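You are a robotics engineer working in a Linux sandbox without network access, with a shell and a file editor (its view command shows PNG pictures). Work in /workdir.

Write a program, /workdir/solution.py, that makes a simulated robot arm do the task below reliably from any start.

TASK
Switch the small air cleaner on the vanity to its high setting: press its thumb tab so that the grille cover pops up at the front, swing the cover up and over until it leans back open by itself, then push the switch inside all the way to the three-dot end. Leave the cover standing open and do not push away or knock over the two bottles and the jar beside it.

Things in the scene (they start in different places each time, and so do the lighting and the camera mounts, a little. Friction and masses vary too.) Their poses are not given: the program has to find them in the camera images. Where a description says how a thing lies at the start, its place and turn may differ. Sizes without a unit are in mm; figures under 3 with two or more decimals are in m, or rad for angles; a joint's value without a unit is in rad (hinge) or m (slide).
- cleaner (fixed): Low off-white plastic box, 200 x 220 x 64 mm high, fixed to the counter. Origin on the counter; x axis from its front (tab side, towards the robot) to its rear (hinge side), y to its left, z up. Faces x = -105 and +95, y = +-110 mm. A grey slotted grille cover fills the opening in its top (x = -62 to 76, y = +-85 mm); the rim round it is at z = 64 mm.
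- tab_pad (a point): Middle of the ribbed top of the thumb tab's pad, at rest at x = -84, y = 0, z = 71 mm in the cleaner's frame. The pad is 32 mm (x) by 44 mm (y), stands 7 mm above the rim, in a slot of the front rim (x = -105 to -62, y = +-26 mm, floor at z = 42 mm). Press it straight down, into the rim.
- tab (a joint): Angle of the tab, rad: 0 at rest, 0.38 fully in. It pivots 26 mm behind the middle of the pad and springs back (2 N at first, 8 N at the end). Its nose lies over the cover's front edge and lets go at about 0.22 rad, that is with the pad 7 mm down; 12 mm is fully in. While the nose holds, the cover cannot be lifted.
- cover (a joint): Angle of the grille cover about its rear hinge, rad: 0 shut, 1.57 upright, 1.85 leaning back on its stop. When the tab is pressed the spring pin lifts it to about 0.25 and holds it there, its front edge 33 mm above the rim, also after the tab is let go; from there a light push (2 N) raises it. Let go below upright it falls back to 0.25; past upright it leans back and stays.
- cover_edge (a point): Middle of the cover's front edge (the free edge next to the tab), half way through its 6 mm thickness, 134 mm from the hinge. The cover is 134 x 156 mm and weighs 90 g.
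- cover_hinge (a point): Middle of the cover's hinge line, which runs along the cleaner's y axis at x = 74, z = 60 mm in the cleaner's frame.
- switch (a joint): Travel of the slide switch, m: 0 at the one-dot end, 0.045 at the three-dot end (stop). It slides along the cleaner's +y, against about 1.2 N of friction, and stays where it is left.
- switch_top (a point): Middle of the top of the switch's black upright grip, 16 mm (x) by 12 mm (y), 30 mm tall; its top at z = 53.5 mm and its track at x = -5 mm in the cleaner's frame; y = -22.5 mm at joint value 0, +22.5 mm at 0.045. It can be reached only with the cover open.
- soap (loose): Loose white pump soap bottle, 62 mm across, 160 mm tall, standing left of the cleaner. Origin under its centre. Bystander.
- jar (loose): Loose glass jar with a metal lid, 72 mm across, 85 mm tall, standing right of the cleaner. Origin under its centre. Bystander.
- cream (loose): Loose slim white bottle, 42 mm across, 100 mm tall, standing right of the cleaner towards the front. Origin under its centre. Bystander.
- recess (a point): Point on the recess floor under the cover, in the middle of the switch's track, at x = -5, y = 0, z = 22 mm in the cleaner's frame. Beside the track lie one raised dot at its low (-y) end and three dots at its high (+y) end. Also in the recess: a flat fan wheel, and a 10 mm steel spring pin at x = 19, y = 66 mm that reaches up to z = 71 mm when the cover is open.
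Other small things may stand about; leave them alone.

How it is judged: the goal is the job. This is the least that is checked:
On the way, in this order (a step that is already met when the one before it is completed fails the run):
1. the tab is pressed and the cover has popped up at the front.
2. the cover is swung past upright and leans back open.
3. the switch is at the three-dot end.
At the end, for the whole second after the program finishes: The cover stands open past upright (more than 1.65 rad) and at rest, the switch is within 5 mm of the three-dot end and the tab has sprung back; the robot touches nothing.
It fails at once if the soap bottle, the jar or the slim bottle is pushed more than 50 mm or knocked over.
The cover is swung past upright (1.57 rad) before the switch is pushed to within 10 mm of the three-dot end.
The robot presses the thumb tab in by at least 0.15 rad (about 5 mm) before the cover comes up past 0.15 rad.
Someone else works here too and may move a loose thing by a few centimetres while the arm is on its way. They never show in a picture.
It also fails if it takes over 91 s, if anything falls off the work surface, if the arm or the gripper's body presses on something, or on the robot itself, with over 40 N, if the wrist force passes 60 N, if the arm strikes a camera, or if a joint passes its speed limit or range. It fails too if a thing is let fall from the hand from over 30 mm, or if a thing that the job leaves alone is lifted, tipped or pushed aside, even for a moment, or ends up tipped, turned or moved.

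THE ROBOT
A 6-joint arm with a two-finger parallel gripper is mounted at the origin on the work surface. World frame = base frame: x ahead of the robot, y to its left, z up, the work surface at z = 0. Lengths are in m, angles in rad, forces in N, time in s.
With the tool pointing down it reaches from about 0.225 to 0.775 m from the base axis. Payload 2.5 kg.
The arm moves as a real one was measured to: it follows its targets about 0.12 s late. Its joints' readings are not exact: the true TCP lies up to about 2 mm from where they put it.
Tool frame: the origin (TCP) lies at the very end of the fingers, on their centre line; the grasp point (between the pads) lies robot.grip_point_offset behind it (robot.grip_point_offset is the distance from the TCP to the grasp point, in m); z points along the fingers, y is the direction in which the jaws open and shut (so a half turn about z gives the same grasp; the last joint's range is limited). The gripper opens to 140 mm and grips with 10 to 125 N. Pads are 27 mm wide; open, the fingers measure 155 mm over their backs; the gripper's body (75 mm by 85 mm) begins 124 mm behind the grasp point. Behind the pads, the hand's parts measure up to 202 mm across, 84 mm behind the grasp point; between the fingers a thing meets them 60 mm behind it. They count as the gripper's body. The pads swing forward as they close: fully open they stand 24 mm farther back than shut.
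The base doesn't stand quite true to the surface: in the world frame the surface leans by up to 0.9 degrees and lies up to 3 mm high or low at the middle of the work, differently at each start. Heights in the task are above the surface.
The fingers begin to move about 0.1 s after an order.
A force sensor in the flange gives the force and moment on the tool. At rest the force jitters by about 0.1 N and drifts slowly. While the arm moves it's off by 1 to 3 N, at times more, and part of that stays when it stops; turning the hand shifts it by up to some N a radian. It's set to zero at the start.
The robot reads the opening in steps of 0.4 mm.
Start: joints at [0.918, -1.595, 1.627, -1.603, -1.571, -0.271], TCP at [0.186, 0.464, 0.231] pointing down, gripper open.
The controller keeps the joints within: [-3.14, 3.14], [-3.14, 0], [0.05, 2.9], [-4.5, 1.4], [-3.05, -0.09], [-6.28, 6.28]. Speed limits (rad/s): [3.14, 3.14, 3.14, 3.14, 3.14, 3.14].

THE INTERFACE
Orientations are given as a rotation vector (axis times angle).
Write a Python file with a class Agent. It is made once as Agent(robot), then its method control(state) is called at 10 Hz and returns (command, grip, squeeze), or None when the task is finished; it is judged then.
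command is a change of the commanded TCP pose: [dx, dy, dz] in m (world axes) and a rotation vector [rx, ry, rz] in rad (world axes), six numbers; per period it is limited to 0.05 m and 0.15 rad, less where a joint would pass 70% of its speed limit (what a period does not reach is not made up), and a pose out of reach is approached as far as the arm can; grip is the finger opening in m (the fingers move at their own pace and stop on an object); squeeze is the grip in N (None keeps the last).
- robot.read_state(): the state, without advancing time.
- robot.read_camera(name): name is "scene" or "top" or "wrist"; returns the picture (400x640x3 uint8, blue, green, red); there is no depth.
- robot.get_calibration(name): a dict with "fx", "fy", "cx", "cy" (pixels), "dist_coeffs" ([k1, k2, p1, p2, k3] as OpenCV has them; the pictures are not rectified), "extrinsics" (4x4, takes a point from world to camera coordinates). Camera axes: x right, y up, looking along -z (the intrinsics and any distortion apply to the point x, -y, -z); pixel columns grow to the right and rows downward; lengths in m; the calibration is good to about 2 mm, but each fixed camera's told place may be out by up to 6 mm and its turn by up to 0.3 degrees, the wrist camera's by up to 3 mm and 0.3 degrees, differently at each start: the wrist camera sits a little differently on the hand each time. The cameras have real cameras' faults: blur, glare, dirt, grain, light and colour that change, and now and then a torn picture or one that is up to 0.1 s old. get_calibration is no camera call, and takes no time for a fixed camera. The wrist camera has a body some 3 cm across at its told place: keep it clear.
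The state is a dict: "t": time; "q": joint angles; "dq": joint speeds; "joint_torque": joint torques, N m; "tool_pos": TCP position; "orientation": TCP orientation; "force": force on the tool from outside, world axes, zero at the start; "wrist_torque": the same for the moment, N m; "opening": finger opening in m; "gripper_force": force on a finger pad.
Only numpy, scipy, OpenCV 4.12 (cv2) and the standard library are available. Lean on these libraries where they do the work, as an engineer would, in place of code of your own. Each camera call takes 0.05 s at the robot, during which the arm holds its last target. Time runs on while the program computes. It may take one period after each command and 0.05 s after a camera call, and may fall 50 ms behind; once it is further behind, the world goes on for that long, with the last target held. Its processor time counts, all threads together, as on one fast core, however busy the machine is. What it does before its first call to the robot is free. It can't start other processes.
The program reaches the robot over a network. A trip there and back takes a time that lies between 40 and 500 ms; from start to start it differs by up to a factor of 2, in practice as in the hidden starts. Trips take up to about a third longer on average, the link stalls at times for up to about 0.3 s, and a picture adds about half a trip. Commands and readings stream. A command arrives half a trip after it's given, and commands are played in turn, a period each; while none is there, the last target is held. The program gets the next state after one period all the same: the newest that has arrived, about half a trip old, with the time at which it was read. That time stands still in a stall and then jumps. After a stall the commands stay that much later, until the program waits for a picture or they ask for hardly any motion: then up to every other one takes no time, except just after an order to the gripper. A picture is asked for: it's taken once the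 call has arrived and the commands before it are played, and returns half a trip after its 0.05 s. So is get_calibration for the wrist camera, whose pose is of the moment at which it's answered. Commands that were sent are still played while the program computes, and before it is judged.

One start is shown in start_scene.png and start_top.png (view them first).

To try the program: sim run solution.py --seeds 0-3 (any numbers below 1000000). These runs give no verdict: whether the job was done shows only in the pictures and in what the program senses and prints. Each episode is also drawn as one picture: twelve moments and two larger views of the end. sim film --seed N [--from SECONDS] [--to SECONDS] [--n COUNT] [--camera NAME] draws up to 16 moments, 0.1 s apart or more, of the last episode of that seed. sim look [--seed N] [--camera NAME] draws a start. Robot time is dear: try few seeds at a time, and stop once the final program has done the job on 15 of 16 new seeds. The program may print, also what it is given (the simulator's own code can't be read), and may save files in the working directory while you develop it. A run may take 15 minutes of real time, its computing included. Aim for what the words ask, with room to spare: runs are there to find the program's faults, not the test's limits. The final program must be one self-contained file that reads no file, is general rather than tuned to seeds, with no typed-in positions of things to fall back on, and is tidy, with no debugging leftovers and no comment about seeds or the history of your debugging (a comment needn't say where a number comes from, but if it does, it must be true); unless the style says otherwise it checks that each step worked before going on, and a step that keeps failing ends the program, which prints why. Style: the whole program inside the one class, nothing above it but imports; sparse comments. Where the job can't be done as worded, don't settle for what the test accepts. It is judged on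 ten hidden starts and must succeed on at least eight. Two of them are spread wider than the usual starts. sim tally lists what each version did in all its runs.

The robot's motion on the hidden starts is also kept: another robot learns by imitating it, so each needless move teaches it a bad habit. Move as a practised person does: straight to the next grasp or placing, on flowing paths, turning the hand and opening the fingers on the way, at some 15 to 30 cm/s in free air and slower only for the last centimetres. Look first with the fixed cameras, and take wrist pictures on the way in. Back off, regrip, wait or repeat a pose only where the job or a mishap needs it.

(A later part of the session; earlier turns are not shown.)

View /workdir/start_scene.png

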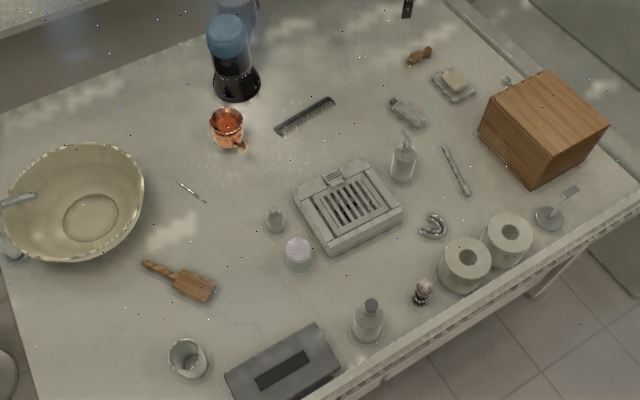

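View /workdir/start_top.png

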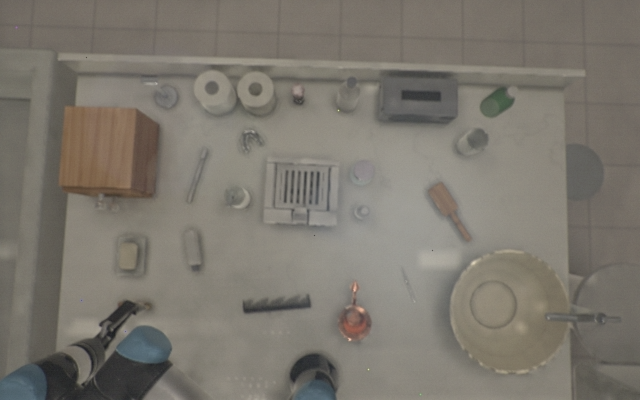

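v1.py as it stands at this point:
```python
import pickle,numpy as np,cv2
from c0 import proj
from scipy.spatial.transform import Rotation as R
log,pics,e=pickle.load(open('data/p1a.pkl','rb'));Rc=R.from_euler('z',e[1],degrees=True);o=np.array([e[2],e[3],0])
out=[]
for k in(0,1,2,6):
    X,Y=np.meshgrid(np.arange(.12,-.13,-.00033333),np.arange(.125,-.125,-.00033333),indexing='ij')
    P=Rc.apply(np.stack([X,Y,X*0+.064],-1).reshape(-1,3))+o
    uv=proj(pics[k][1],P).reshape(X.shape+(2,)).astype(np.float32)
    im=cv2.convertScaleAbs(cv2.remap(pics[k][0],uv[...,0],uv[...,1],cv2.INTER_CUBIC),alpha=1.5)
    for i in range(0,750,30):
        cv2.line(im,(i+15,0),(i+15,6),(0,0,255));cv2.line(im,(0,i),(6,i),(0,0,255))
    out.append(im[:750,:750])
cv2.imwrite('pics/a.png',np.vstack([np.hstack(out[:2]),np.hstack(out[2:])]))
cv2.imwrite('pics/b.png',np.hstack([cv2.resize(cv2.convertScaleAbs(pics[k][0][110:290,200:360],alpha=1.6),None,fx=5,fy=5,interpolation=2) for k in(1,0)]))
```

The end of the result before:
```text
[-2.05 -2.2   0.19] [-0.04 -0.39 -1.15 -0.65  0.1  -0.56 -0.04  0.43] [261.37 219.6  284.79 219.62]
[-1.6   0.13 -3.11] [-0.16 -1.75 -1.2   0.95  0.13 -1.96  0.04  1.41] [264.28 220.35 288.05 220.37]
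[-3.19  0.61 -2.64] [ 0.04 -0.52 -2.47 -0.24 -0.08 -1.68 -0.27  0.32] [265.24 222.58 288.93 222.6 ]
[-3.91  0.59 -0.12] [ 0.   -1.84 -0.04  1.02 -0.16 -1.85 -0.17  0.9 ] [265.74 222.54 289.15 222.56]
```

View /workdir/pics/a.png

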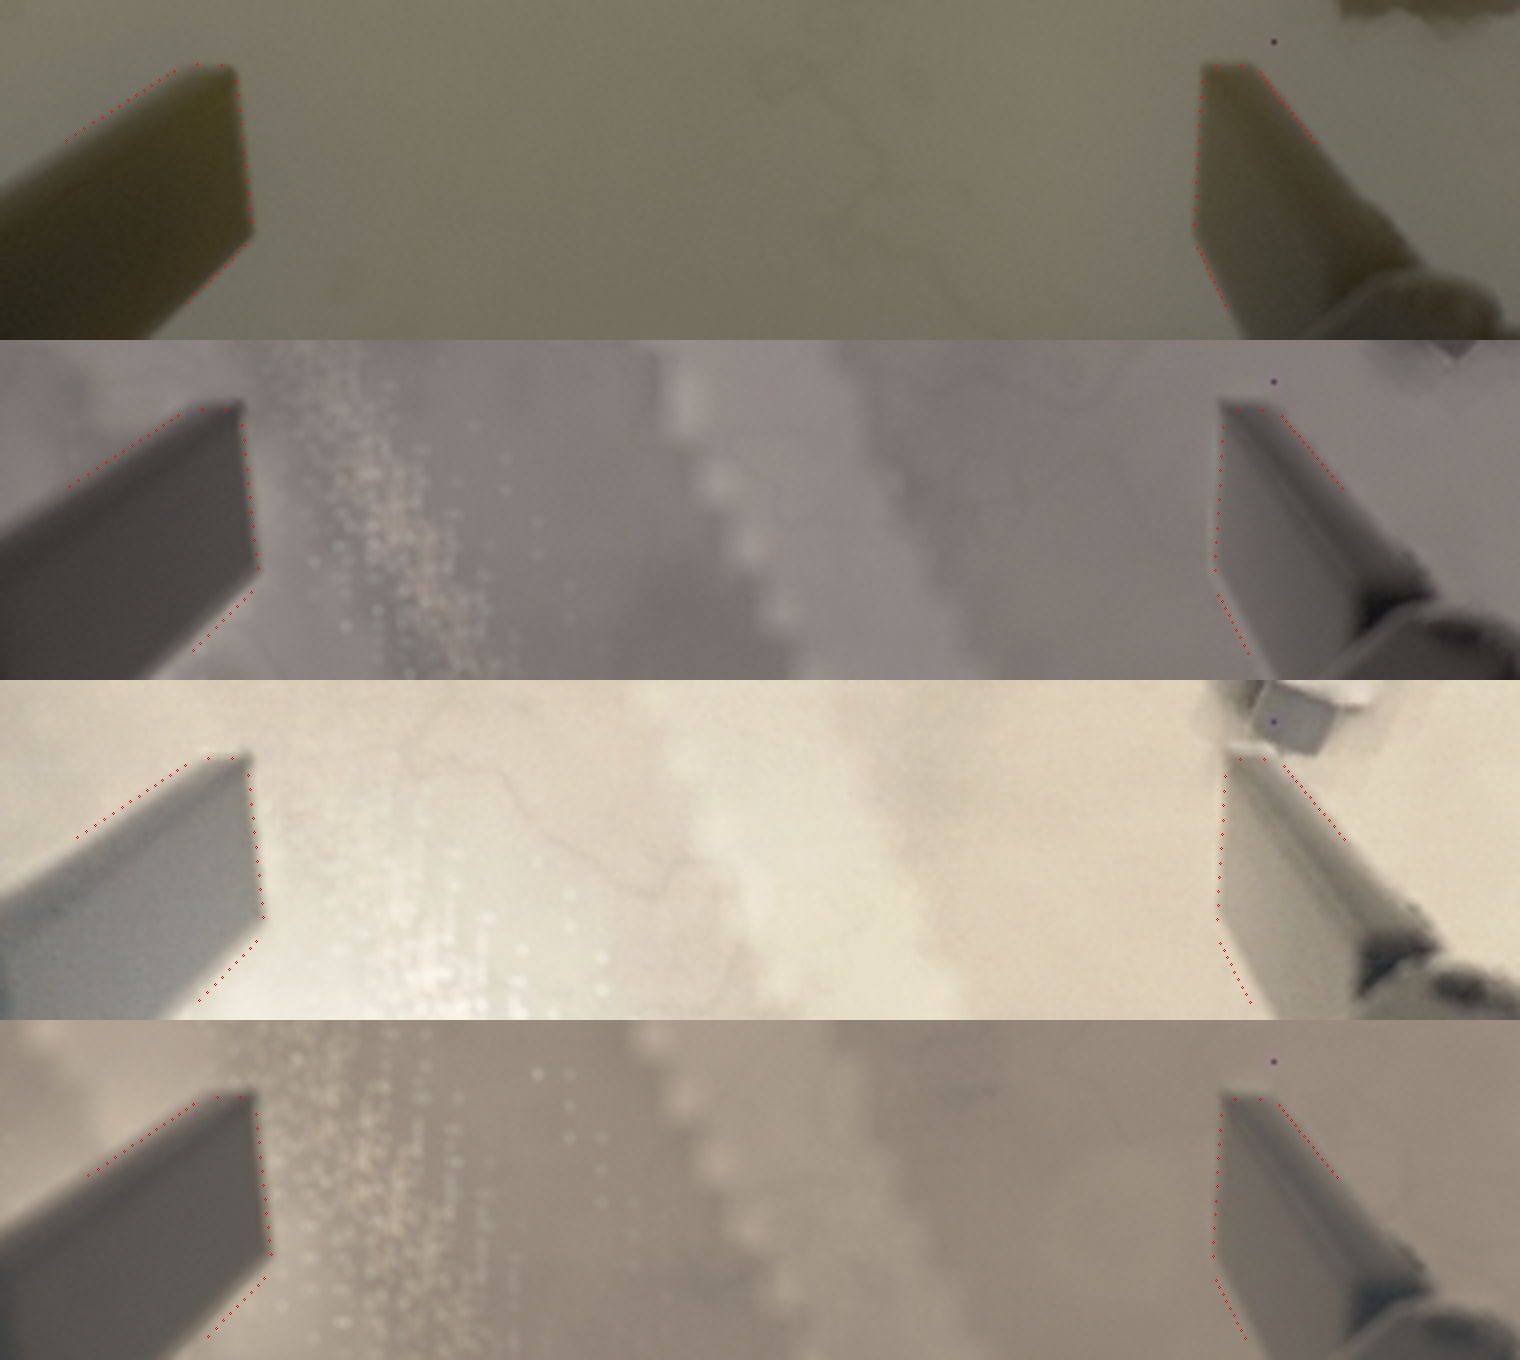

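```bash
cd /workdir; cat > solution.py <<'E'
import cv2
import numpy as np
from scipy.interpolate import PchipInterpolator
from scipy.optimize import least_squares
from scipy.spatial.transform import Rotation, Slerp


class Agent:
    """Works the cleaner with shut fingers that lean towards its hinge.

    Points in the cleaner's frame and on the tool are in mm, world points in m.
    """

    class Failed(Exception):
        pass

    PERIOD = 0.1
    ACCEL = 450.0
    SQUEEZE = 60.0
    FORCE_LIMIT = 35.0
    TRIES = 3

    TILT = np.radians(35)
    # From the TCP to the fingertips' upper corner; the lower corner lies opposite.
    CORNER = 13.5 * np.array([np.cos(TILT), 0, np.sin(TILT)])

    RIM = 64.0
    SLOTS = np.arange(-47.5, 48, 19)
    HINGE = np.array([74.0, 0, 60])
    PAD = np.array([-85.0, 0, 71])
    OVER_TAB = np.array([-78.0, 0, 112])
    LANE = -40.0
    OVER_SWITCH = np.array([-12.0, -42, 100])
    SWITCH_END = np.array([-5.0, 9, 42])

    def __init__(self, robot):
        cv2.setNumThreads(1)
        self.robot = robot
        self.grille = self.grille_edges()
        self.template = self.draw_template()
        self.plan = self.job()

    def control(self, state):
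        self.state = state
        try:
            return next(self.plan, None)
        except self.Failed as why:
            print(f"Stopped: {why}")
            return None

    # The job

    def job(self):
        self.pos = np.array(self.state["tool_pos"])
        self.rot = Rotation.from_rotvec(self.state["orientation"])
        self.find_cleaner()
        self.calibrate_wrist()
        yield from self.approach()
        yield from self.locate_cleaner()
        yield from self.open_cover()
        yield from self.push_switch()
        print("Done: the cover stands open and the switch is at the three-dot end.")

    def approach(self):
        start = self.local(self.pos)
        # Stay above the soap bottle until the hand is over the cleaner.
        knee = self.OVER_TAB + [0, 0, start[2] + 15 - self.OVER_TAB[2]]
        side = start - knee
        bend = knee + side * min(0.5, 130 / np.linalg.norm(side))
        u = np.linspace(0, 1, 7)[:, None]
        curve = (1 - u) ** 2 * bend + 2 * u * (1 - u) * knee + u ** 2 * self.OVER_TAB
        yield from self.follow([(p, 280) for p in curve], self.hand_rotation(), limit=np.inf)

    def open_cover(self):
        yield from self.pop_cover()
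        for attempt in range(self.TRIES):
            yield from self.swing_cover(reach=1.5 * attempt)
            angle = yield from self.cover_angle()
            if angle > 1.65:
                return
            yield from self.follow([([-45, -30, 135], 150), ([-90, -10, 125], 150),
                                    (self.PAD + self.CORNER + [-10, 0, 20], 100)])
            if (yield from self.cover_angle()) < 0.15:
                yield from self.pop_cover()
        raise self.Failed("the cover does not stay open")

    def pop_cover(self):
        # The pad swings forwards as it sinks; fingers that don't go with it jam it.
        touch = self.PAD + self.CORNER
        sink = np.array([-1.0, 0, -1])
        path = [(touch + [1, 0, 12], 70), (touch - 2 * sink, 30)]
        for attempt in range(self.TRIES):
            path.append((touch + (9.5 + 1.5 * attempt) * sink, 20))
            free = yield from self.follow(path, limit=20)
            if (yield from self.cover_angle()) > 0.15:
                return
            path = []
            if not free:
                break
        yield from self.follow([(touch, 40), (self.OVER_TAB, 100)], limit=np.inf)
        raise self.Failed("the cover does not pop up when the tab is pressed")

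    def swing_cover(self, reach):
        # Beside the tab there is room to get the upper corner under the cover's edge.
        off_tab = self.PAD + self.CORNER + [0, 0, 4]
        hook = np.array([-51.5 + reach, self.LANE, 82.5]) - self.CORNER
        path = [(off_tab + [-1, -2, 0], 50), (off_tab + [1, -18, 2], 80),
                (off_tab + [3, -35, 0], 50), (hook + [-5, 0, 0.5], 30), (hook, 20)]
        arm = hook + self.CORNER - self.HINGE
        first, radius = np.arctan2(arm[2], -arm[0]), np.hypot(arm[0], arm[2])
        for angle in np.r_[first + 0.06, np.linspace(first + 0.15, 1.68, 12)]:
            r = np.interp(angle, [first + 0.1, 0.9], [radius, 120])
            corner = self.HINGE + [-r * np.cos(angle), self.LANE, r * np.sin(angle)]
            path.append((corner - self.CORNER, np.interp(angle, [first, 0.6, 1.3, 1.68], [30, 160, 160, 70])))
        if not (yield from self.follow(path, limit=np.inf)):
            raise self.Failed("the cover is stuck")
        yield from self.follow([([20, -41, 145], 200), (self.OVER_SWITCH, 200)])

    def push_switch(self):
        end = self.SWITCH_END
        idle = self.state["force"]
        path = [(end + [0, -52, 22], 110), (end + [0, -51, 5], 60), (end + [0, -44, 0], 40),
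                (end + [0, -25, 0], 70), (end + [0, -6, 0], 40)]
        for extra in (0.5, 2, 3.5, 5):
            yield from self.follow(path + [(end + [0, extra, 0], 15)], limit=20)
            yield from self.settle()
            path = []
            push = -self.frame.inv().apply(self.state["force"] - idle)[1]
            if push > 5:
                break
        at = self.local(self.state["tool_pos"])
        yield from self.follow([(at + [0, -4, 3], 40), (at + [0, -6, 25], 150), (at + [-10, -6, 75], 200)],
                               limit=np.inf)
        if push <= 5 or abs(at[1] - end[1]) > 4:
            raise self.Failed("the switch's stop was not felt where it should be")
        if (yield from self.cover_angle()) < 1.65:
            raise self.Failed("the cover has not stayed open")

    # Motion

    def world(self, points):
        return self.origin + self.frame.apply(np.asarray(points) / 1000)

    def local(self, point):
        return 1000 * self.frame.inv().apply(point - self.origin)

    def hand_rotation(self):
        return self.frame * Rotation.from_euler("xy", [np.pi, -self.TILT])

    def step(self, pos, rot):
        command = np.r_[pos - self.pos, (rot * self.rot.inv()).as_rotvec()]
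        self.pos, self.rot = pos, rot
        return command, 0.0, self.SQUEEZE

    def follow(self, path, rot=None, limit=FORCE_LIMIT):
        """Run through (point, speed) pairs; stop and return False if the force grows by limit."""
        points = np.array([self.local(self.pos)] + [p for p, _ in path], float)
        knots = np.r_[0, np.cumsum(np.linalg.norm(np.diff(points, axis=0), axis=1) + 1e-3)]
        curve = PchipInterpolator(knots, points)
        s, ds = np.linspace(0, knots[-1], 400, retstep=True)
        speed = np.interp(s, knots[1:], [v for _, v in path])
        speed[[0, -1]] = 0
        room = 2 * self.ACCEL * ds * np.abs(np.arange(len(s))[:, None] - np.arange(len(s)))
        speed = np.sqrt((speed ** 2 + room).min(axis=1))
        time = np.r_[0, np.cumsum(2 * ds / (speed[1:] + speed[:-1]))]
        count = int(np.ceil(time[-1] / self.PERIOD))
        u = np.linspace(0, 1, count + 1)[1:]
        targets = self.world(curve(np.interp(u * time[-1], time, s)))
        turn = Slerp([0, 1], Rotation.concatenate([self.rot, self.rot if rot is None else rot]))
        turns = turn(u * u * (3 - 2 * u))
        idle = self.state["force"]
        for i in range(count):
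            if np.linalg.norm(self.state["force"] - idle) > limit:
                return False
            yield self.step(targets[i], turns[i])
        return True

    def settle(self):
        for _ in range(25):
            before = self.state
            yield self.step(self.pos, self.rot)
            now = self.state
            dt = now["t"] - before["t"]
            still = dt > 0.03 and np.linalg.norm(now["tool_pos"] - before["tool_pos"]) < 0.002 * dt
            if still and np.linalg.norm(now["tool_pos"] - self.pos) < 0.0012:
                return

    # Seeing

    def find_cleaner(self):
        for name in ("top", "scene") * 2:
            view = self.picture(name), self.robot.get_calibration(name)
            score, *pose = self.match(view, (0.55, 0), 0.42, 0.003, np.radians(np.arange(-87, 88, 3)))
            if score > 0.55:
                self.origin, self.frame = pose
                return
        raise self.Failed("the fixed cameras do not show the cleaner")

    def calibrate_wrist(self):
        """Find how the camera sits on the hand from the outlines of the open pads."""
        lines = []
        for s in (-1, 1):
            lines += [((-11, 70 * s, -24), (11, 70 * s, -24), (0, s, 0), 12),
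                      ((-13.5, 70 * s, -27), (-13.5, 70 * s, -45), (1, 0, 0), 6),
                      ((13.5, 72 * s, -24), (13.5, 75 * s, -24), (-1, 0, 0), 4)]
        edges = self.sample_lines(lines)
        self.wrist = dict(self.robot.get_calibration("wrist"))
        self.wrist["extrinsics"] = self.wrist["extrinsics"] @ self.tool_matrix(self.state)
        for _ in range(self.TRIES):
            view = self.picture("wrist"), self.wrist
            shift, share = self.fit(view, edges, lambda x, p: (p + x) / 1000, np.full(3, 0.1), (9, 4, 2, 2))
            if share > 0.7 and np.abs(shift).max() < 6:
                self.wrist["extrinsics"][:3, 3] += self.wrist["extrinsics"][:3, :3] @ shift / 1000
                return
        print("The pads are not clear in the wrist picture; using the told camera mount.")

    def locate_cleaner(self):
        for _ in range(self.TRIES):
            view = yield from self.wrist_view()
            yaws = self.frame.as_euler("xyz")[2] + np.radians(np.arange(-6, 7, 2))
            _, origin, frame = self.match(view, self.origin, 0.16, 0.002, yaws)
            top = np.array([0, 0, self.RIM])

            def place(x, points):
                turned = Rotation.from_rotvec(x[3:] / 100).apply(points - top)
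                return origin + frame.apply(turned + top + x[:3]) / 1000

            x, share = self.fit(view, self.grille, place, np.array([0, 0, 0.1, 0.8, 0.8, 0]), (6, 3, 2, 2))
            if share > 0.75 and abs(x[2]) < 10:
                self.origin = place(x, np.zeros(3))
                self.frame = frame * Rotation.from_rotvec(x[3:] / 100)
                return
        raise self.Failed("the wrist camera does not show the cleaner's grille")

    def cover_angle(self):
        """The angle at which the grille's edges agree best with a wrist picture."""
        for _ in range(self.TRIES):
            view = yield from self.wrist_view()
            angles = np.arange(0, 1.93, 0.02)
            scores = [self.cover_score(view, a) for a in angles]
            if max(scores) > 0.03:
                return angles[np.argmax(scores)]
        raise self.Failed("the wrist camera does not show the cover")

    def cover_score(self, view, angle):
        turn = Rotation.from_rotvec([0, angle, 0])
        underside = [0, 0, -6 * (angle > 1.1)]
        _, _, contrast = self.probe(
            view, self.grille, lambda p: self.world(self.HINGE + turn.apply(p + underside - self.HINGE)), 1)
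        return contrast.mean()

    def picture(self, name):
        grey = cv2.cvtColor(self.robot.read_camera(name), cv2.COLOR_BGR2GRAY)
        return cv2.GaussianBlur(grey.astype(np.float32), (0, 0), 0.7)

    def wrist_view(self):
        for _ in range(3):
            yield self.step(self.pos, self.rot)
        image = self.picture("wrist")
        self.state = self.robot.read_state()
        extrinsics = self.wrist["extrinsics"] @ np.linalg.inv(self.tool_matrix(self.state))
        return image, dict(self.wrist, extrinsics=extrinsics)

    @staticmethod
    def tool_matrix(state):
        matrix = np.eye(4)
        matrix[:3, :3] = Rotation.from_rotvec(state["orientation"]).as_matrix()
        matrix[:3, 3] = state["tool_pos"]
        return matrix

    @staticmethod
    def project(cal, points):
        seen = (points @ cal["extrinsics"][:3, :3].T + cal["extrinsics"][:3, 3]) * [1, -1, -1]
        matrix = np.array([[cal["fx"], 0, cal["cx"]], [0, cal["fy"], cal["cy"]], [0, 0, 1]])
        return cv2.projectPoints(seen, np.zeros(3), np.zeros(3), matrix, np.asarray(cal["dist_coeffs"]))[0][:, 0]

    def draw_template(self):
        """The cleaner's top at 1 mm a pixel: x down the rows, y along the columns."""
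        image = np.ones((261, 261), np.float32)
        marks = [(-44, 55, y - 4.5, y + 4.5, 0.3) for y in self.SLOTS]
        marks += [(-62, -60, -110, 110, 0.5), (74, 76, -110, 110, 0.6)]
        for s in (-1, 1):
            marks += [(-44, 55, 63 * s - 1, 63 * s + 1, 0.4), (-62, 76, 81.5 * s - 3.5, 81.5 * s + 3.5, 0.6),
                      (-105, -62, 24 * s - 2, 24 * s + 2, 0.5)]
        for x0, x1, y0, y1, shade in marks:
            image[int(130.5 + x0):int(130.5 + x1), int(130.5 + y0):int(130.5 + y1)] = shade
        return cv2.GaussianBlur(image, (0, 0), 1.5)

    def match(self, view, centre, span, cell, yaws):
        """Best (score, origin, frame) of the template in the picture, flattened onto the rim's plane."""
        def detail(image):
            return cv2.GaussianBlur(image, (0, 0), 0.002 / cell) - cv2.GaussianBlur(image, (0, 0), 0.009 / cell)

        image, cal = view
        ticks = np.arange(-span, span, cell)
        x, y = np.meshgrid(centre[0] + ticks, centre[1] + ticks, indexing="ij")
        plane = np.c_[x.ravel(), y.ravel(), np.full(x.size, self.RIM / 1000)]
        pixels = self.project(cal, plane).reshape(*x.shape, 2).astype(np.float32)
        flat = cv2.remap(image, pixels, None, cv2.INTER_LINEAR, borderMode=cv2.BORDER_REPLICATE)
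        flat = detail(np.log(flat + 10))
        half = round(0.108 / cell)
        found = []
        for yaw in yaws:
            warp = cv2.getRotationMatrix2D((130, 130), np.degrees(yaw), 0.001 / cell)
            warp[:, 2] += half - 130
            patch = detail(cv2.warpAffine(self.template, warp, (2 * half + 1,) * 2, borderValue=1))
            _, score, _, (col, row) = cv2.minMaxLoc(cv2.matchTemplate(flat, patch, cv2.TM_CCOEFF_NORMED))
            found.append((score, row + half, col + half, yaw))
        score, row, col, yaw = max(found)
        return score, np.array([x[row, col], y[row, col], 0]), Rotation.from_rotvec([0, 0, yaw])

    def grille_edges(self):
        z = self.RIM
        lines = []
        for y in self.SLOTS:
            lines += [((-38, y + 4.5 * s, z), (50, y + 4.5 * s, z), (0, -s, 0), 8) for s in (-1, 1)]
            lines += [((x, y - 2, z), (x, y + 2, z), (s, 0, 0), 3) for x, s in ((-44, 1), (55, -1))]
        for s in (-1, 1):
            lines += [((-54, 78 * s, z), (68, 78 * s, z), (0, s, 0), 16),
                      ((-60, 32 * s, z), (-60, 74 * s, z), (-1, 0, 0), 6)]
        return self.sample_lines(lines)

    @staticmethod
    def sample_lines(lines):
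        """(start, end, direction to the dark side, count) lines as points, tangents and dark sides."""
        rows = [(p, np.subtract(b, a) / np.linalg.norm(np.subtract(b, a)), dark)
                for a, b, dark, count in lines for p in np.linspace(a, b, count)]
        return np.array(rows, float).transpose(1, 0, 2)

    def probe(self, view, edges, place, width):
        """Nearest bright-to-dark steps across the projected edges: pixels, normals, contrasts."""
        image, cal = view
        points, tangents, darks = edges
        pixel, along, dark = (self.project(cal, place(points + d)) for d in (0, tangents, darks))
        normal = (along - pixel)[:, ::-1] * [1, -1]
        normal *= (np.sign(np.sum(normal * (dark - pixel), axis=1)) / np.linalg.norm(normal, axis=1))[:, None]
        offsets = np.arange(-width - 0.5, width + 0.6, 0.25)
        grid = (pixel[:, None] + normal[:, None] * offsets[:, None]).astype(np.float32)
        profile = cv2.remap(image, grid, None, cv2.INTER_CUBIC, borderMode=cv2.BORDER_REPLICATE)
        drop = profile[:, :-4] - profile[:, 4:]
        peak = drop.max(axis=1)
        weight = np.maximum(drop - 0.7 * peak[:, None], 0) + 1e-9
        offset = weight @ offsets[2:-2] / weight.sum(axis=1)
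        return pixel + normal * offset[:, None], normal, peak / (profile.mean(axis=1) + 10)

    def fit(self, view, edges, place, prior, widths):
        """Parameters x that lay place(x, edges) on the picture, and the share of points that agree."""
        x = np.zeros(len(prior))
        for width in widths:
            pixel, normal, contrast = self.probe(view, edges, lambda p: place(x, p), width)
            clear = contrast > 0.015

            def misses(x):
                return np.sum((self.project(view[1], place(x, edges[0])) - pixel) * normal, axis=1)

            x = least_squares(lambda x: np.r_[misses(x)[clear], prior * x], x,
                              loss="soft_l1", f_scale=0.4, max_nfev=12).x
        return x, np.mean(clear & (np.abs(misses(x)) < 1))
E
cat > devtail.py <<'E'


import pickle, os, time
Base=Agent
class Agent(Base):
    def __init__(s,r):
        super().__init__(r); s.log=[]; s.views=[]; s.ev=[]; s.phase=''
    def control(s,st):
        c=super().control(st)
        s.log.append((st,s.pos.copy(),s.phase))
        if c is None:
            fn='data/r_%d_%d.pkl'%(time.time(),os.getpid()); print(fn)
            pickle.dump(dict(log=s.log,views=s.views,origin=s.origin,frame=s.frame.as_rotvec(),ev=s.ev),open(fn,'wb'))
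        return c
    def match(s,view,*a):
        r=super().match(view,*a); s.views.append(('match',view)); print('match %.2f'%r[0],r[1].round(3),round(np.degrees(r[2].as_rotvec()[2]))); return r
    def fit(s,view,*a):
        r=super().fit(view,*a); s.views.append(('fit',view)); print('fit',r[0].round(2),round(r[1],2)); return r
    def wrist_view(s):
        v=yield from super().wrist_view(); s.last=v; return v
    def cover_angle(s):
        a=yield from super().cover_angle(); s.views.append(('cover',s.last)); print('t %.1f cover %.2f score %.3f'%(s.state['t'],a,s.cover_score(s.last,a))); return a
    def pop_cover(s):
        s.phase='pop'; yield from super().pop_cover()
    def swing_cover(s,reach):
        s.phase='swing'; yield from super().swing_cover(reach)
    def push_switch(s):
        s.phase='switch'; yield from super().push_switch()
E
cat > show.py <<'E'
import pickle,sys,numpy as np,cv2
from scipy.spatial.transform import Rotation as R
np.set_printoptions(precision=1,suppress=True,linewidth=150,floatmode='fixed')
d=pickle.load(open(sys.argv[1],'rb'));F=R.from_rotvec(d['frame']).inv();o=d['origin']
for st,p,ph in d['log']:
    if ph in sys.argv[2:]:print('%.2f'%st['t'],ph,F.apply(p-o)*1e3,F.apply(st['tool_pos']-o)*1e3,F.apply(st['force']))
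im=[v[0].astype(np.uint8) for k,v in d['views'] if k!='match'];im+=[im[0]*0]*(len(im)%2)
cv2.imwrite('pics/a.png',np.vstack([np.hstack(im[i:i+2]) for i in range(0,len(im),2)]))
E
cat > off.py <<'E'
import pickle,glob,numpy as np,cv2,time
from solution import *
np.set_printoptions(precision=3,suppress=True)
class Rb:
    def __init__(s,d):s.d=d
    def read_camera(s,n):return s.d[n]
    def get_calibration(s,n):return s.d[n+'_cal']
for f in sorted(glob.glob('data/p0*')):
    d=pickle.load(open(f,'rb'));a=Agent(Rb(d));a.state=d['st']
    for n in('top','scene'):
        t=time.time();r=a.match((a.picture(n),d[n+'_cal']),(0.55,0),.42,.003,np.radians(np.arange(-87,88,3)));print(r[0],r[1],np.degrees(r[2].as_rotvec()[2]),time.time()-t)
    f0=a.fit
    def ff(*x):
        r=f0(*x);print(r);return r
    a.fit=ff;a.calibrate_wrist()
    a.find_cleaner();a.pos=d['st']['tool_pos'];a.rot=Rotation.from_rotvec(d['st']['orientation'])
    L=[(a.local(a.pos),np.linalg.norm(c[0][:3]),np.linalg.norm(c[0][3:])) for c in a.approach()]
print(np.array([np.r_[l] for l in L]))
E
python3 off.py
```

```text
0.8744927644729614 [0.616 0.132 0.   ] 39.0 0.45302653312683105
0.831165075302124 [0.622 0.123 0.   ] 39.0 0.8464236259460449
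(array([-1.82 , -2.199,  0.116]), np.float64(1.0))
0.7946770787239075 [ 0.583 -0.006  0.   ] -3.0000000000000004 0.43687009811401367
0.861777663230896 [ 0.586 -0.006  0.   ] -3.0000000000000004 0.1866757869720459
(array([-0.25 ,  0.088, -3.294]), np.float64(0.8636363636363636))
0.8532031178474426 [ 0.571 -0.096  0.   ] -24.000000000000004 0.24847888946533203
0.870568573474884 [ 0.556 -0.093  0.   ] -24.000000000000004 0.1864631175994873
(array([-2.104,  0.701, -2.844]), np.float64(0.75))
0.8498085141181946 [ 0.628 -0.009  0.   ] -18.000000000000004 0.1956799030303955
0.8322627544403076 [ 0.619 -0.003  0.   ] -18.000000000000004 0.1962757110595703
(array([-2.603,  0.671, -0.507]), np.float64(0.7727272727272727))
[[-564.326  312.114  231.365    0.002    0.005]
 [-558.72   308.516  231.868    0.007    0.015]
 [-549.322  302.485  232.677    0.011    0.024]
 [-536.147  294.03   233.744    0.016    0.033]
 [-519.215  283.163  235.002    0.02     0.041]
 [-498.522  269.883  236.375    0.025    0.048]
 [-475.148  254.881  237.721    0.028    0.054]
 [-451.663  239.809  238.871    0.028    0.06 ]
 [-428.183  224.74   239.834    0.028    0.065]
 [-404.708  209.675  240.626    0.028    0.069]
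 [-381.238  194.612  241.264    0.028    0.073]
 [-357.773  179.553  241.766    0.028    0.076]
 [-334.312  164.496  242.146    0.028    0.078]
 [-310.855  149.442  242.423    0.028    0.079]
 [-287.402  134.39   242.612    0.028    0.08 ]
 [-263.952  119.34   242.731    0.028    0.08 ]
 [-240.505  104.293  242.795    0.028    0.079]
 [-217.061   89.247  242.822    0.028    0.078]
 [-193.62    74.202  242.827    0.028    0.076]
 [-170.088   59.1    241.996    0.028    0.073]
 [-146.904   44.221  238.603    0.028    0.069]
 [-124.869   30.08   228.796    0.028    0.065]
 [-105.781   17.829  212.319    0.028    0.06 ]
 [ -91.753    8.827  190.       0.028    0.054]
 [ -83.889    3.779  167.322    0.025    0.048]
 [ -80.426    1.557  147.711    0.02     0.041]
 [ -78.884    0.567  132.273    0.016    0.033]
 [ -78.192    0.123  121.087    0.011    0.024]
 [ -78.013    0.009  114.345    0.007    0.015]
 [ -78.       0.     112.       0.002    0.005]]
```

```bash
cd /workdir; sed -i 's/((-13.5, 70 \* s, -27), (-13.5, 70 \* s, -45)/((-12.7, 70 * s, -27), (-12.7, 70 * s, -45)/; s/share > 0.7 and np.abs(shift)/share > 0.65 and np.abs(shift)/' solution.py; cat solution.py devtail.py > dev.py; sim run dev.py --seeds 1; python3 show.py $(ls -t data/r_*|head -1) pop swing switch
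```

View /workdir/pics/a.png

```text
seed 1: ran (15.51 s, 0.42 s of it while the program computed)
  peaks (forces smoothed over 0.04 s; joint_speed as a share of its limit): {'wrist_N': 10.09, 'joint_speed': 0.26}
  printed:
    match 0.87 [0.616 0.132 0.   ] 39
    fit [-2.31 -2.21  0.26] 1.0
    match 0.84 [0.62  0.124 0.   ] 39
    fit [-1.52 -0.44  1.04  0.02  1.03 -0.14] 1.0
    t 7.2 cover 0.26 score 0.221
    Stopped: the wrist camera does not show the cover
    data/r_1799216243_3151.pkl
seed 1 drawn, picture: /workdir/pics/film_6_1.png
1 run
4.56 pop [-74.8   7.6 108.3] [-75.2   9.3 115.0] [-2.2  0.7 -1.8]
5.22 pop [-74.2   3.8 103.0] [-75.0   9.1 110.2] [-2.5  0.8 -0.9]
5.33 pop [-73.6   1.0  96.7] [-75.0   9.1 110.2] [-2.6  0.7 -0.9]
5.44 pop [-72.9  -0.0  90.2] [-75.0   9.1 110.2] [-2.4  0.7 -0.7]
5.53 pop [-72.2   0.0  84.5] [-74.9   8.5 109.6] [-2.1  0.7 -0.7]
5.62 pop [-71.9  -0.0  80.9] [-74.7   7.1 107.8] [-3.0  1.6 -0.8]
5.73 pop [-72.3  -0.0  78.6] [-74.2   4.0 103.0] [-2.4  1.4 -0.7]
5.83 pop [-73.4  -0.0  76.4] [-73.7   1.8  98.1] [-2.8  0.5 -1.3]
5.92 pop [-75.1  -0.0  74.5] [-73.1   0.5  93.1] [-2.8  1.3 -1.4]
6.03 pop [-77.1   0.0  72.8] [-72.5   0.1  86.9] [-2.6  0.3 -1.7]
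6.12 pop [-79.3   0.0  71.4] [-72.2   0.0  82.6] [-2.3  0.9 -1.8]
6.22 pop [-81.6   0.0  70.1] [-72.3  -0.0  79.9] [-2.6  1.2 -1.0]
6.33 pop [-83.4   0.0  69.2] [-73.1   0.0  77.3] [-1.6  1.3  0.4]
6.44 pop [-83.4   0.0  69.2] [-74.6  -0.2  75.5] [-7.0  3.4  7.6]
6.53 pop [-83.4   0.0  69.2] [-76.3  -0.1  73.9] [-5.4  2.9  5.8]
6.62 pop [-83.4   0.0  69.2] [-78.0  -0.1  72.6] [-0.8  1.7  1.8]
6.73 swing [-81.9  -0.0  71.8] [-80.5  -0.1  71.0] [-0.9  0.5  1.7]
7.40 swing [-78.8  -0.4  76.9] [-83.1  -0.1  69.7] [0.2 0.4 1.5]
7.48 swing [-76.3  -1.1  80.9] [-83.1  -0.1  69.8] [0.1 0.6 1.5]
7.61 swing [-74.8  -2.2  82.9] [-83.1  -0.1  69.7] [0.1 0.6 1.6]
7.70 swing [-74.0  -6.2  83.9] [-82.7  -0.0  70.3] [-0.4  0.4  1.2]
7.80 swing [-73.3 -13.9  84.6] [-81.1  -0.2  72.9] [-1.6  0.9  0.8]
7.90 swing [-72.5 -22.0  84.6] [-78.6  -0.6  77.1] [-2.0  0.9 -0.8]
7.98 swing [-71.9 -29.0  84.0] [-76.8  -1.2  80.0] [-2.6  0.2 -0.9]
8.08 swing [-71.2 -34.1  83.0] [-75.2  -2.4  82.3] [-2.6  1.3 -1.2]
8.17 swing [-70.2 -37.3  80.5] [-74.4  -5.1  83.4] [-2.3  1.1 -1.7]
8.31 swing [-68.8 -39.5  76.6] [-73.2 -14.4  84.5] [-2.8  1.4 -1.3]
8.41 swing [-67.1 -40.0  75.2] [-72.5 -22.0  84.5] [-2.1  0.9 -1.4]
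8.49 swing [-64.1 -40.0  74.8] [-72.0 -27.7  84.0] [-2.2  0.5 -1.5]
8.53 swing [-62.5 -40.0  74.8] [-71.7 -30.1  83.7] [-3.0  1.1 -1.4]
8.69 swing [-61.9 -40.0  76.3] [-70.2 -36.6  80.6] [-3.0  0.7 -1.6]
8.78 swing [-61.3 -40.0  80.7] [-69.0 -38.7  77.7] [-2.2  0.8 -1.8]
8.89 swing [-60.0 -40.0  85.6] [-67.4 -39.7  75.6] [-3.3  0.6 -1.4]
8.98 swing [-57.9 -40.0  91.5] [-65.4 -39.9  75.1] [-2.7  1.0 -1.8]
9.09 swing [-54.6 -40.0  98.7] [-63.6 -40.0  74.9] [-2.8  0.3 -1.9]
9.18 swing [-49.6 -40.0 107.4] [-62.5 -39.9  75.4] [-2.9  0.2 -1.7]
9.27 swing [-42.4 -40.0 117.9] [-62.0 -40.0  77.3] [-3.5  1.0 -2.6]
9.38 swing [-32.6 -40.0 129.2] [-60.9 -40.0  82.1] [-3.5  0.9 -2.6]
9.48 swing [-21.0 -40.0 139.6] [-59.3 -40.0  87.3] [-2.7  0.3 -2.7]
9.59 swing [ -8.4 -40.0 148.8] [-56.6 -40.1  94.1] [-3.8  0.9 -1.6]
9.70 swing [  4.7 -40.0 157.2] [-52.3 -40.1 102.6] [-4.5  0.5 -1.2]
9.81 swing [ 18.8 -40.0 163.8] [-45.6 -40.2 113.0] [-4.5 -0.0 -0.9]
9.90 swing [ 33.5 -40.0 168.6] [-37.8 -40.2 122.9] [-4.5  0.8 -1.7]
9.99 swing [ 46.9 -40.0 171.2] [-28.2 -40.3 132.8] [-3.9  0.7 -2.2]
10.10 swing [ 58.2 -40.0 172.2] [-15.3 -40.3 143.5] [-3.0  0.1 -1.5]
10.21 swing [ 67.5 -40.0 172.1] [ -1.5 -40.3 153.0] [-3.8 -0.5 -1.1]
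10.28 swing [ 73.9 -40.0 171.8] [  7.5 -40.3 158.2] [-3.6 -0.8 -1.4]
10.38 swing [ 76.0 -40.0 171.5] [ 22.8 -40.3 164.8] [-2.9  0.2 -1.5]
10.51 swing [ 73.9 -40.0 171.1] [ 40.2 -40.2 169.7] [-2.5 -0.5 -2.0]
10.61 swing [ 67.7 -40.1 169.5] [ 52.4 -40.1 171.5] [-2.0 -0.4 -2.2]
10.71 swing [ 57.7 -40.3 166.3] [ 62.6 -40.1 172.0] [-2.7  0.1 -1.0]
10.81 swing [ 44.6 -40.5 160.6] [ 70.2 -40.0 171.9] [-2.2  0.9 -1.8]
10.91 swing [ 29.6 -40.8 152.0] [ 74.3 -39.9 171.6] [-1.8  0.5 -1.5]
11.00 swing [ 15.9 -41.1 141.4] [ 74.3 -40.0 171.2] [-2.1  0.3 -1.7]
11.08 swing [  4.5 -41.4 128.7] [ 71.3 -40.0 170.4] [-2.2  1.1 -0.6]
11.20 swing [ -3.4 -41.7 116.9] [ 62.6 -40.2 167.8] [-2.1  0.7 -0.7]
11.31 swing [ -8.4 -41.9 107.7] [ 50.3 -40.5 163.0] [-1.5  1.5 -0.6]
11.41 swing [-11.1 -42.0 102.0] [ 36.5 -40.9 155.7] [-2.0  0.5 -2.0]
11.50 swing [-12.0 -42.0 100.0] [ 23.7 -41.2 147.0] [-2.8  0.6 -1.2]
11.56 swing [-12.0 -42.0 100.0] [ 16.2 -41.4 140.6] [-2.9  0.7 -1.1]
11.63 swing [-12.0 -42.0 100.0] [  7.7 -41.6 131.5] [-3.6  0.9 -1.4]
11.79 swing [-12.0 -42.0 100.0] [ -4.7 -41.8 114.0] [-2.6  0.6 -1.6]
11.91 swing [-12.0 -42.0 100.0] [ -9.5 -41.9 105.2] [-2.6  0.9 -1.6]
12.53 swing [-12.0 -42.0 100.0] [-12.0 -42.0 100.0] [-2.6  0.4 -1.2]
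12.67 swing [-12.0 -42.0 100.0] [-12.0 -42.0 100.0] [-2.5  0.4 -1.1]
12.74 swing [-12.0 -42.0 100.0] [-12.0 -42.0 100.0] [-2.6  0.3 -0.9]
13.33 swing [-12.0 -42.0 100.0] [-12.0 -42.0 100.0] [-2.5  0.5 -1.0]
13.43 swing [-12.0 -42.0 100.0] [-12.0 -42.0 100.0] [-2.4  0.5 -1.0]
13.53 swing [-12.0 -42.0 100.0] [-12.0 -42.0 100.0] [-2.5  0.4 -0.8]
```

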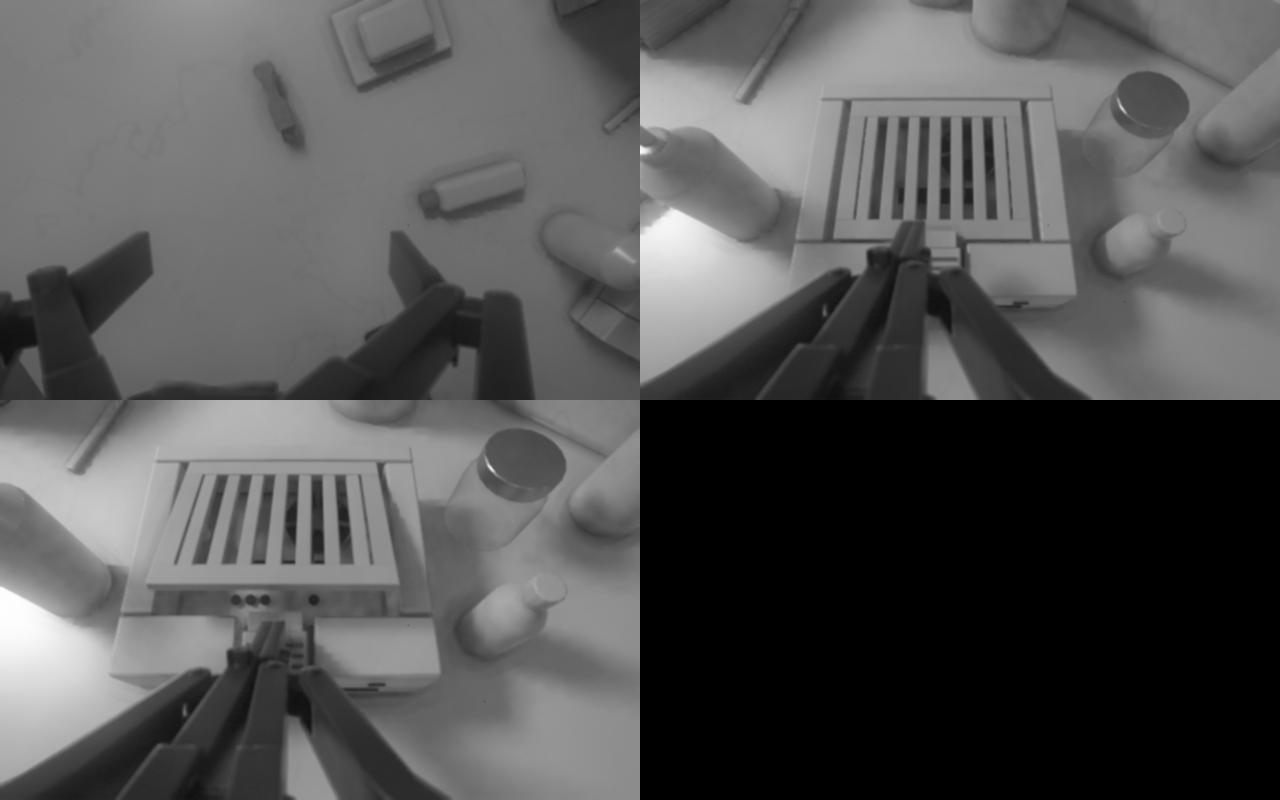

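View /workdir/pics/film_6_1.png

```bash
cd /workdir; sim film --seed 1 --from 8.3 --to 11.3 --n 16 --camera wrist
```

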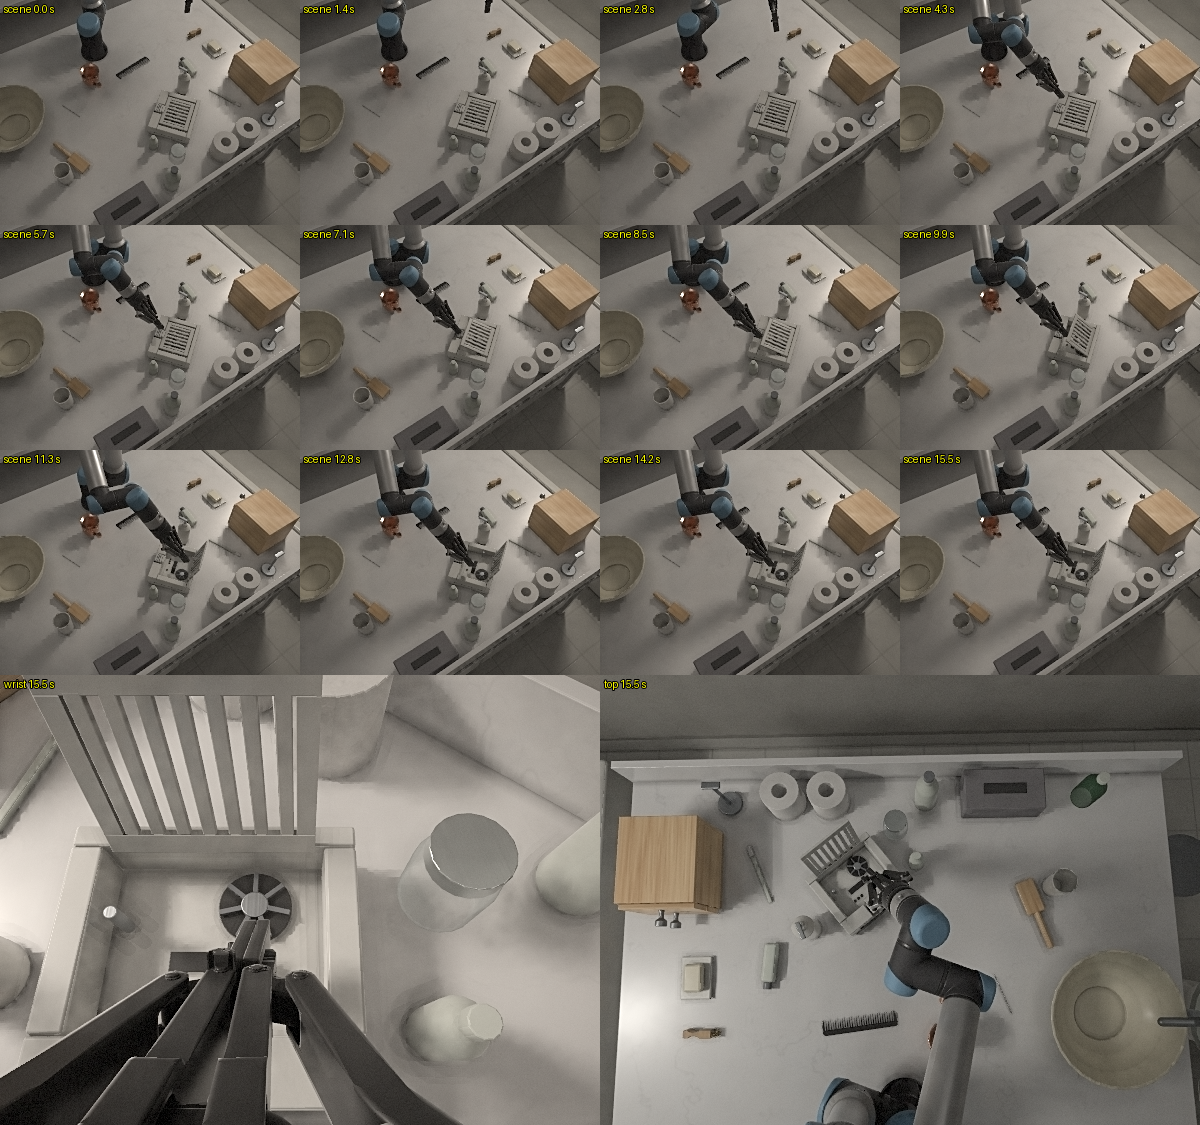

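```text
picture: /workdir/pics/part_0_1.png
```

View /workdir/pics/part_0_1.png

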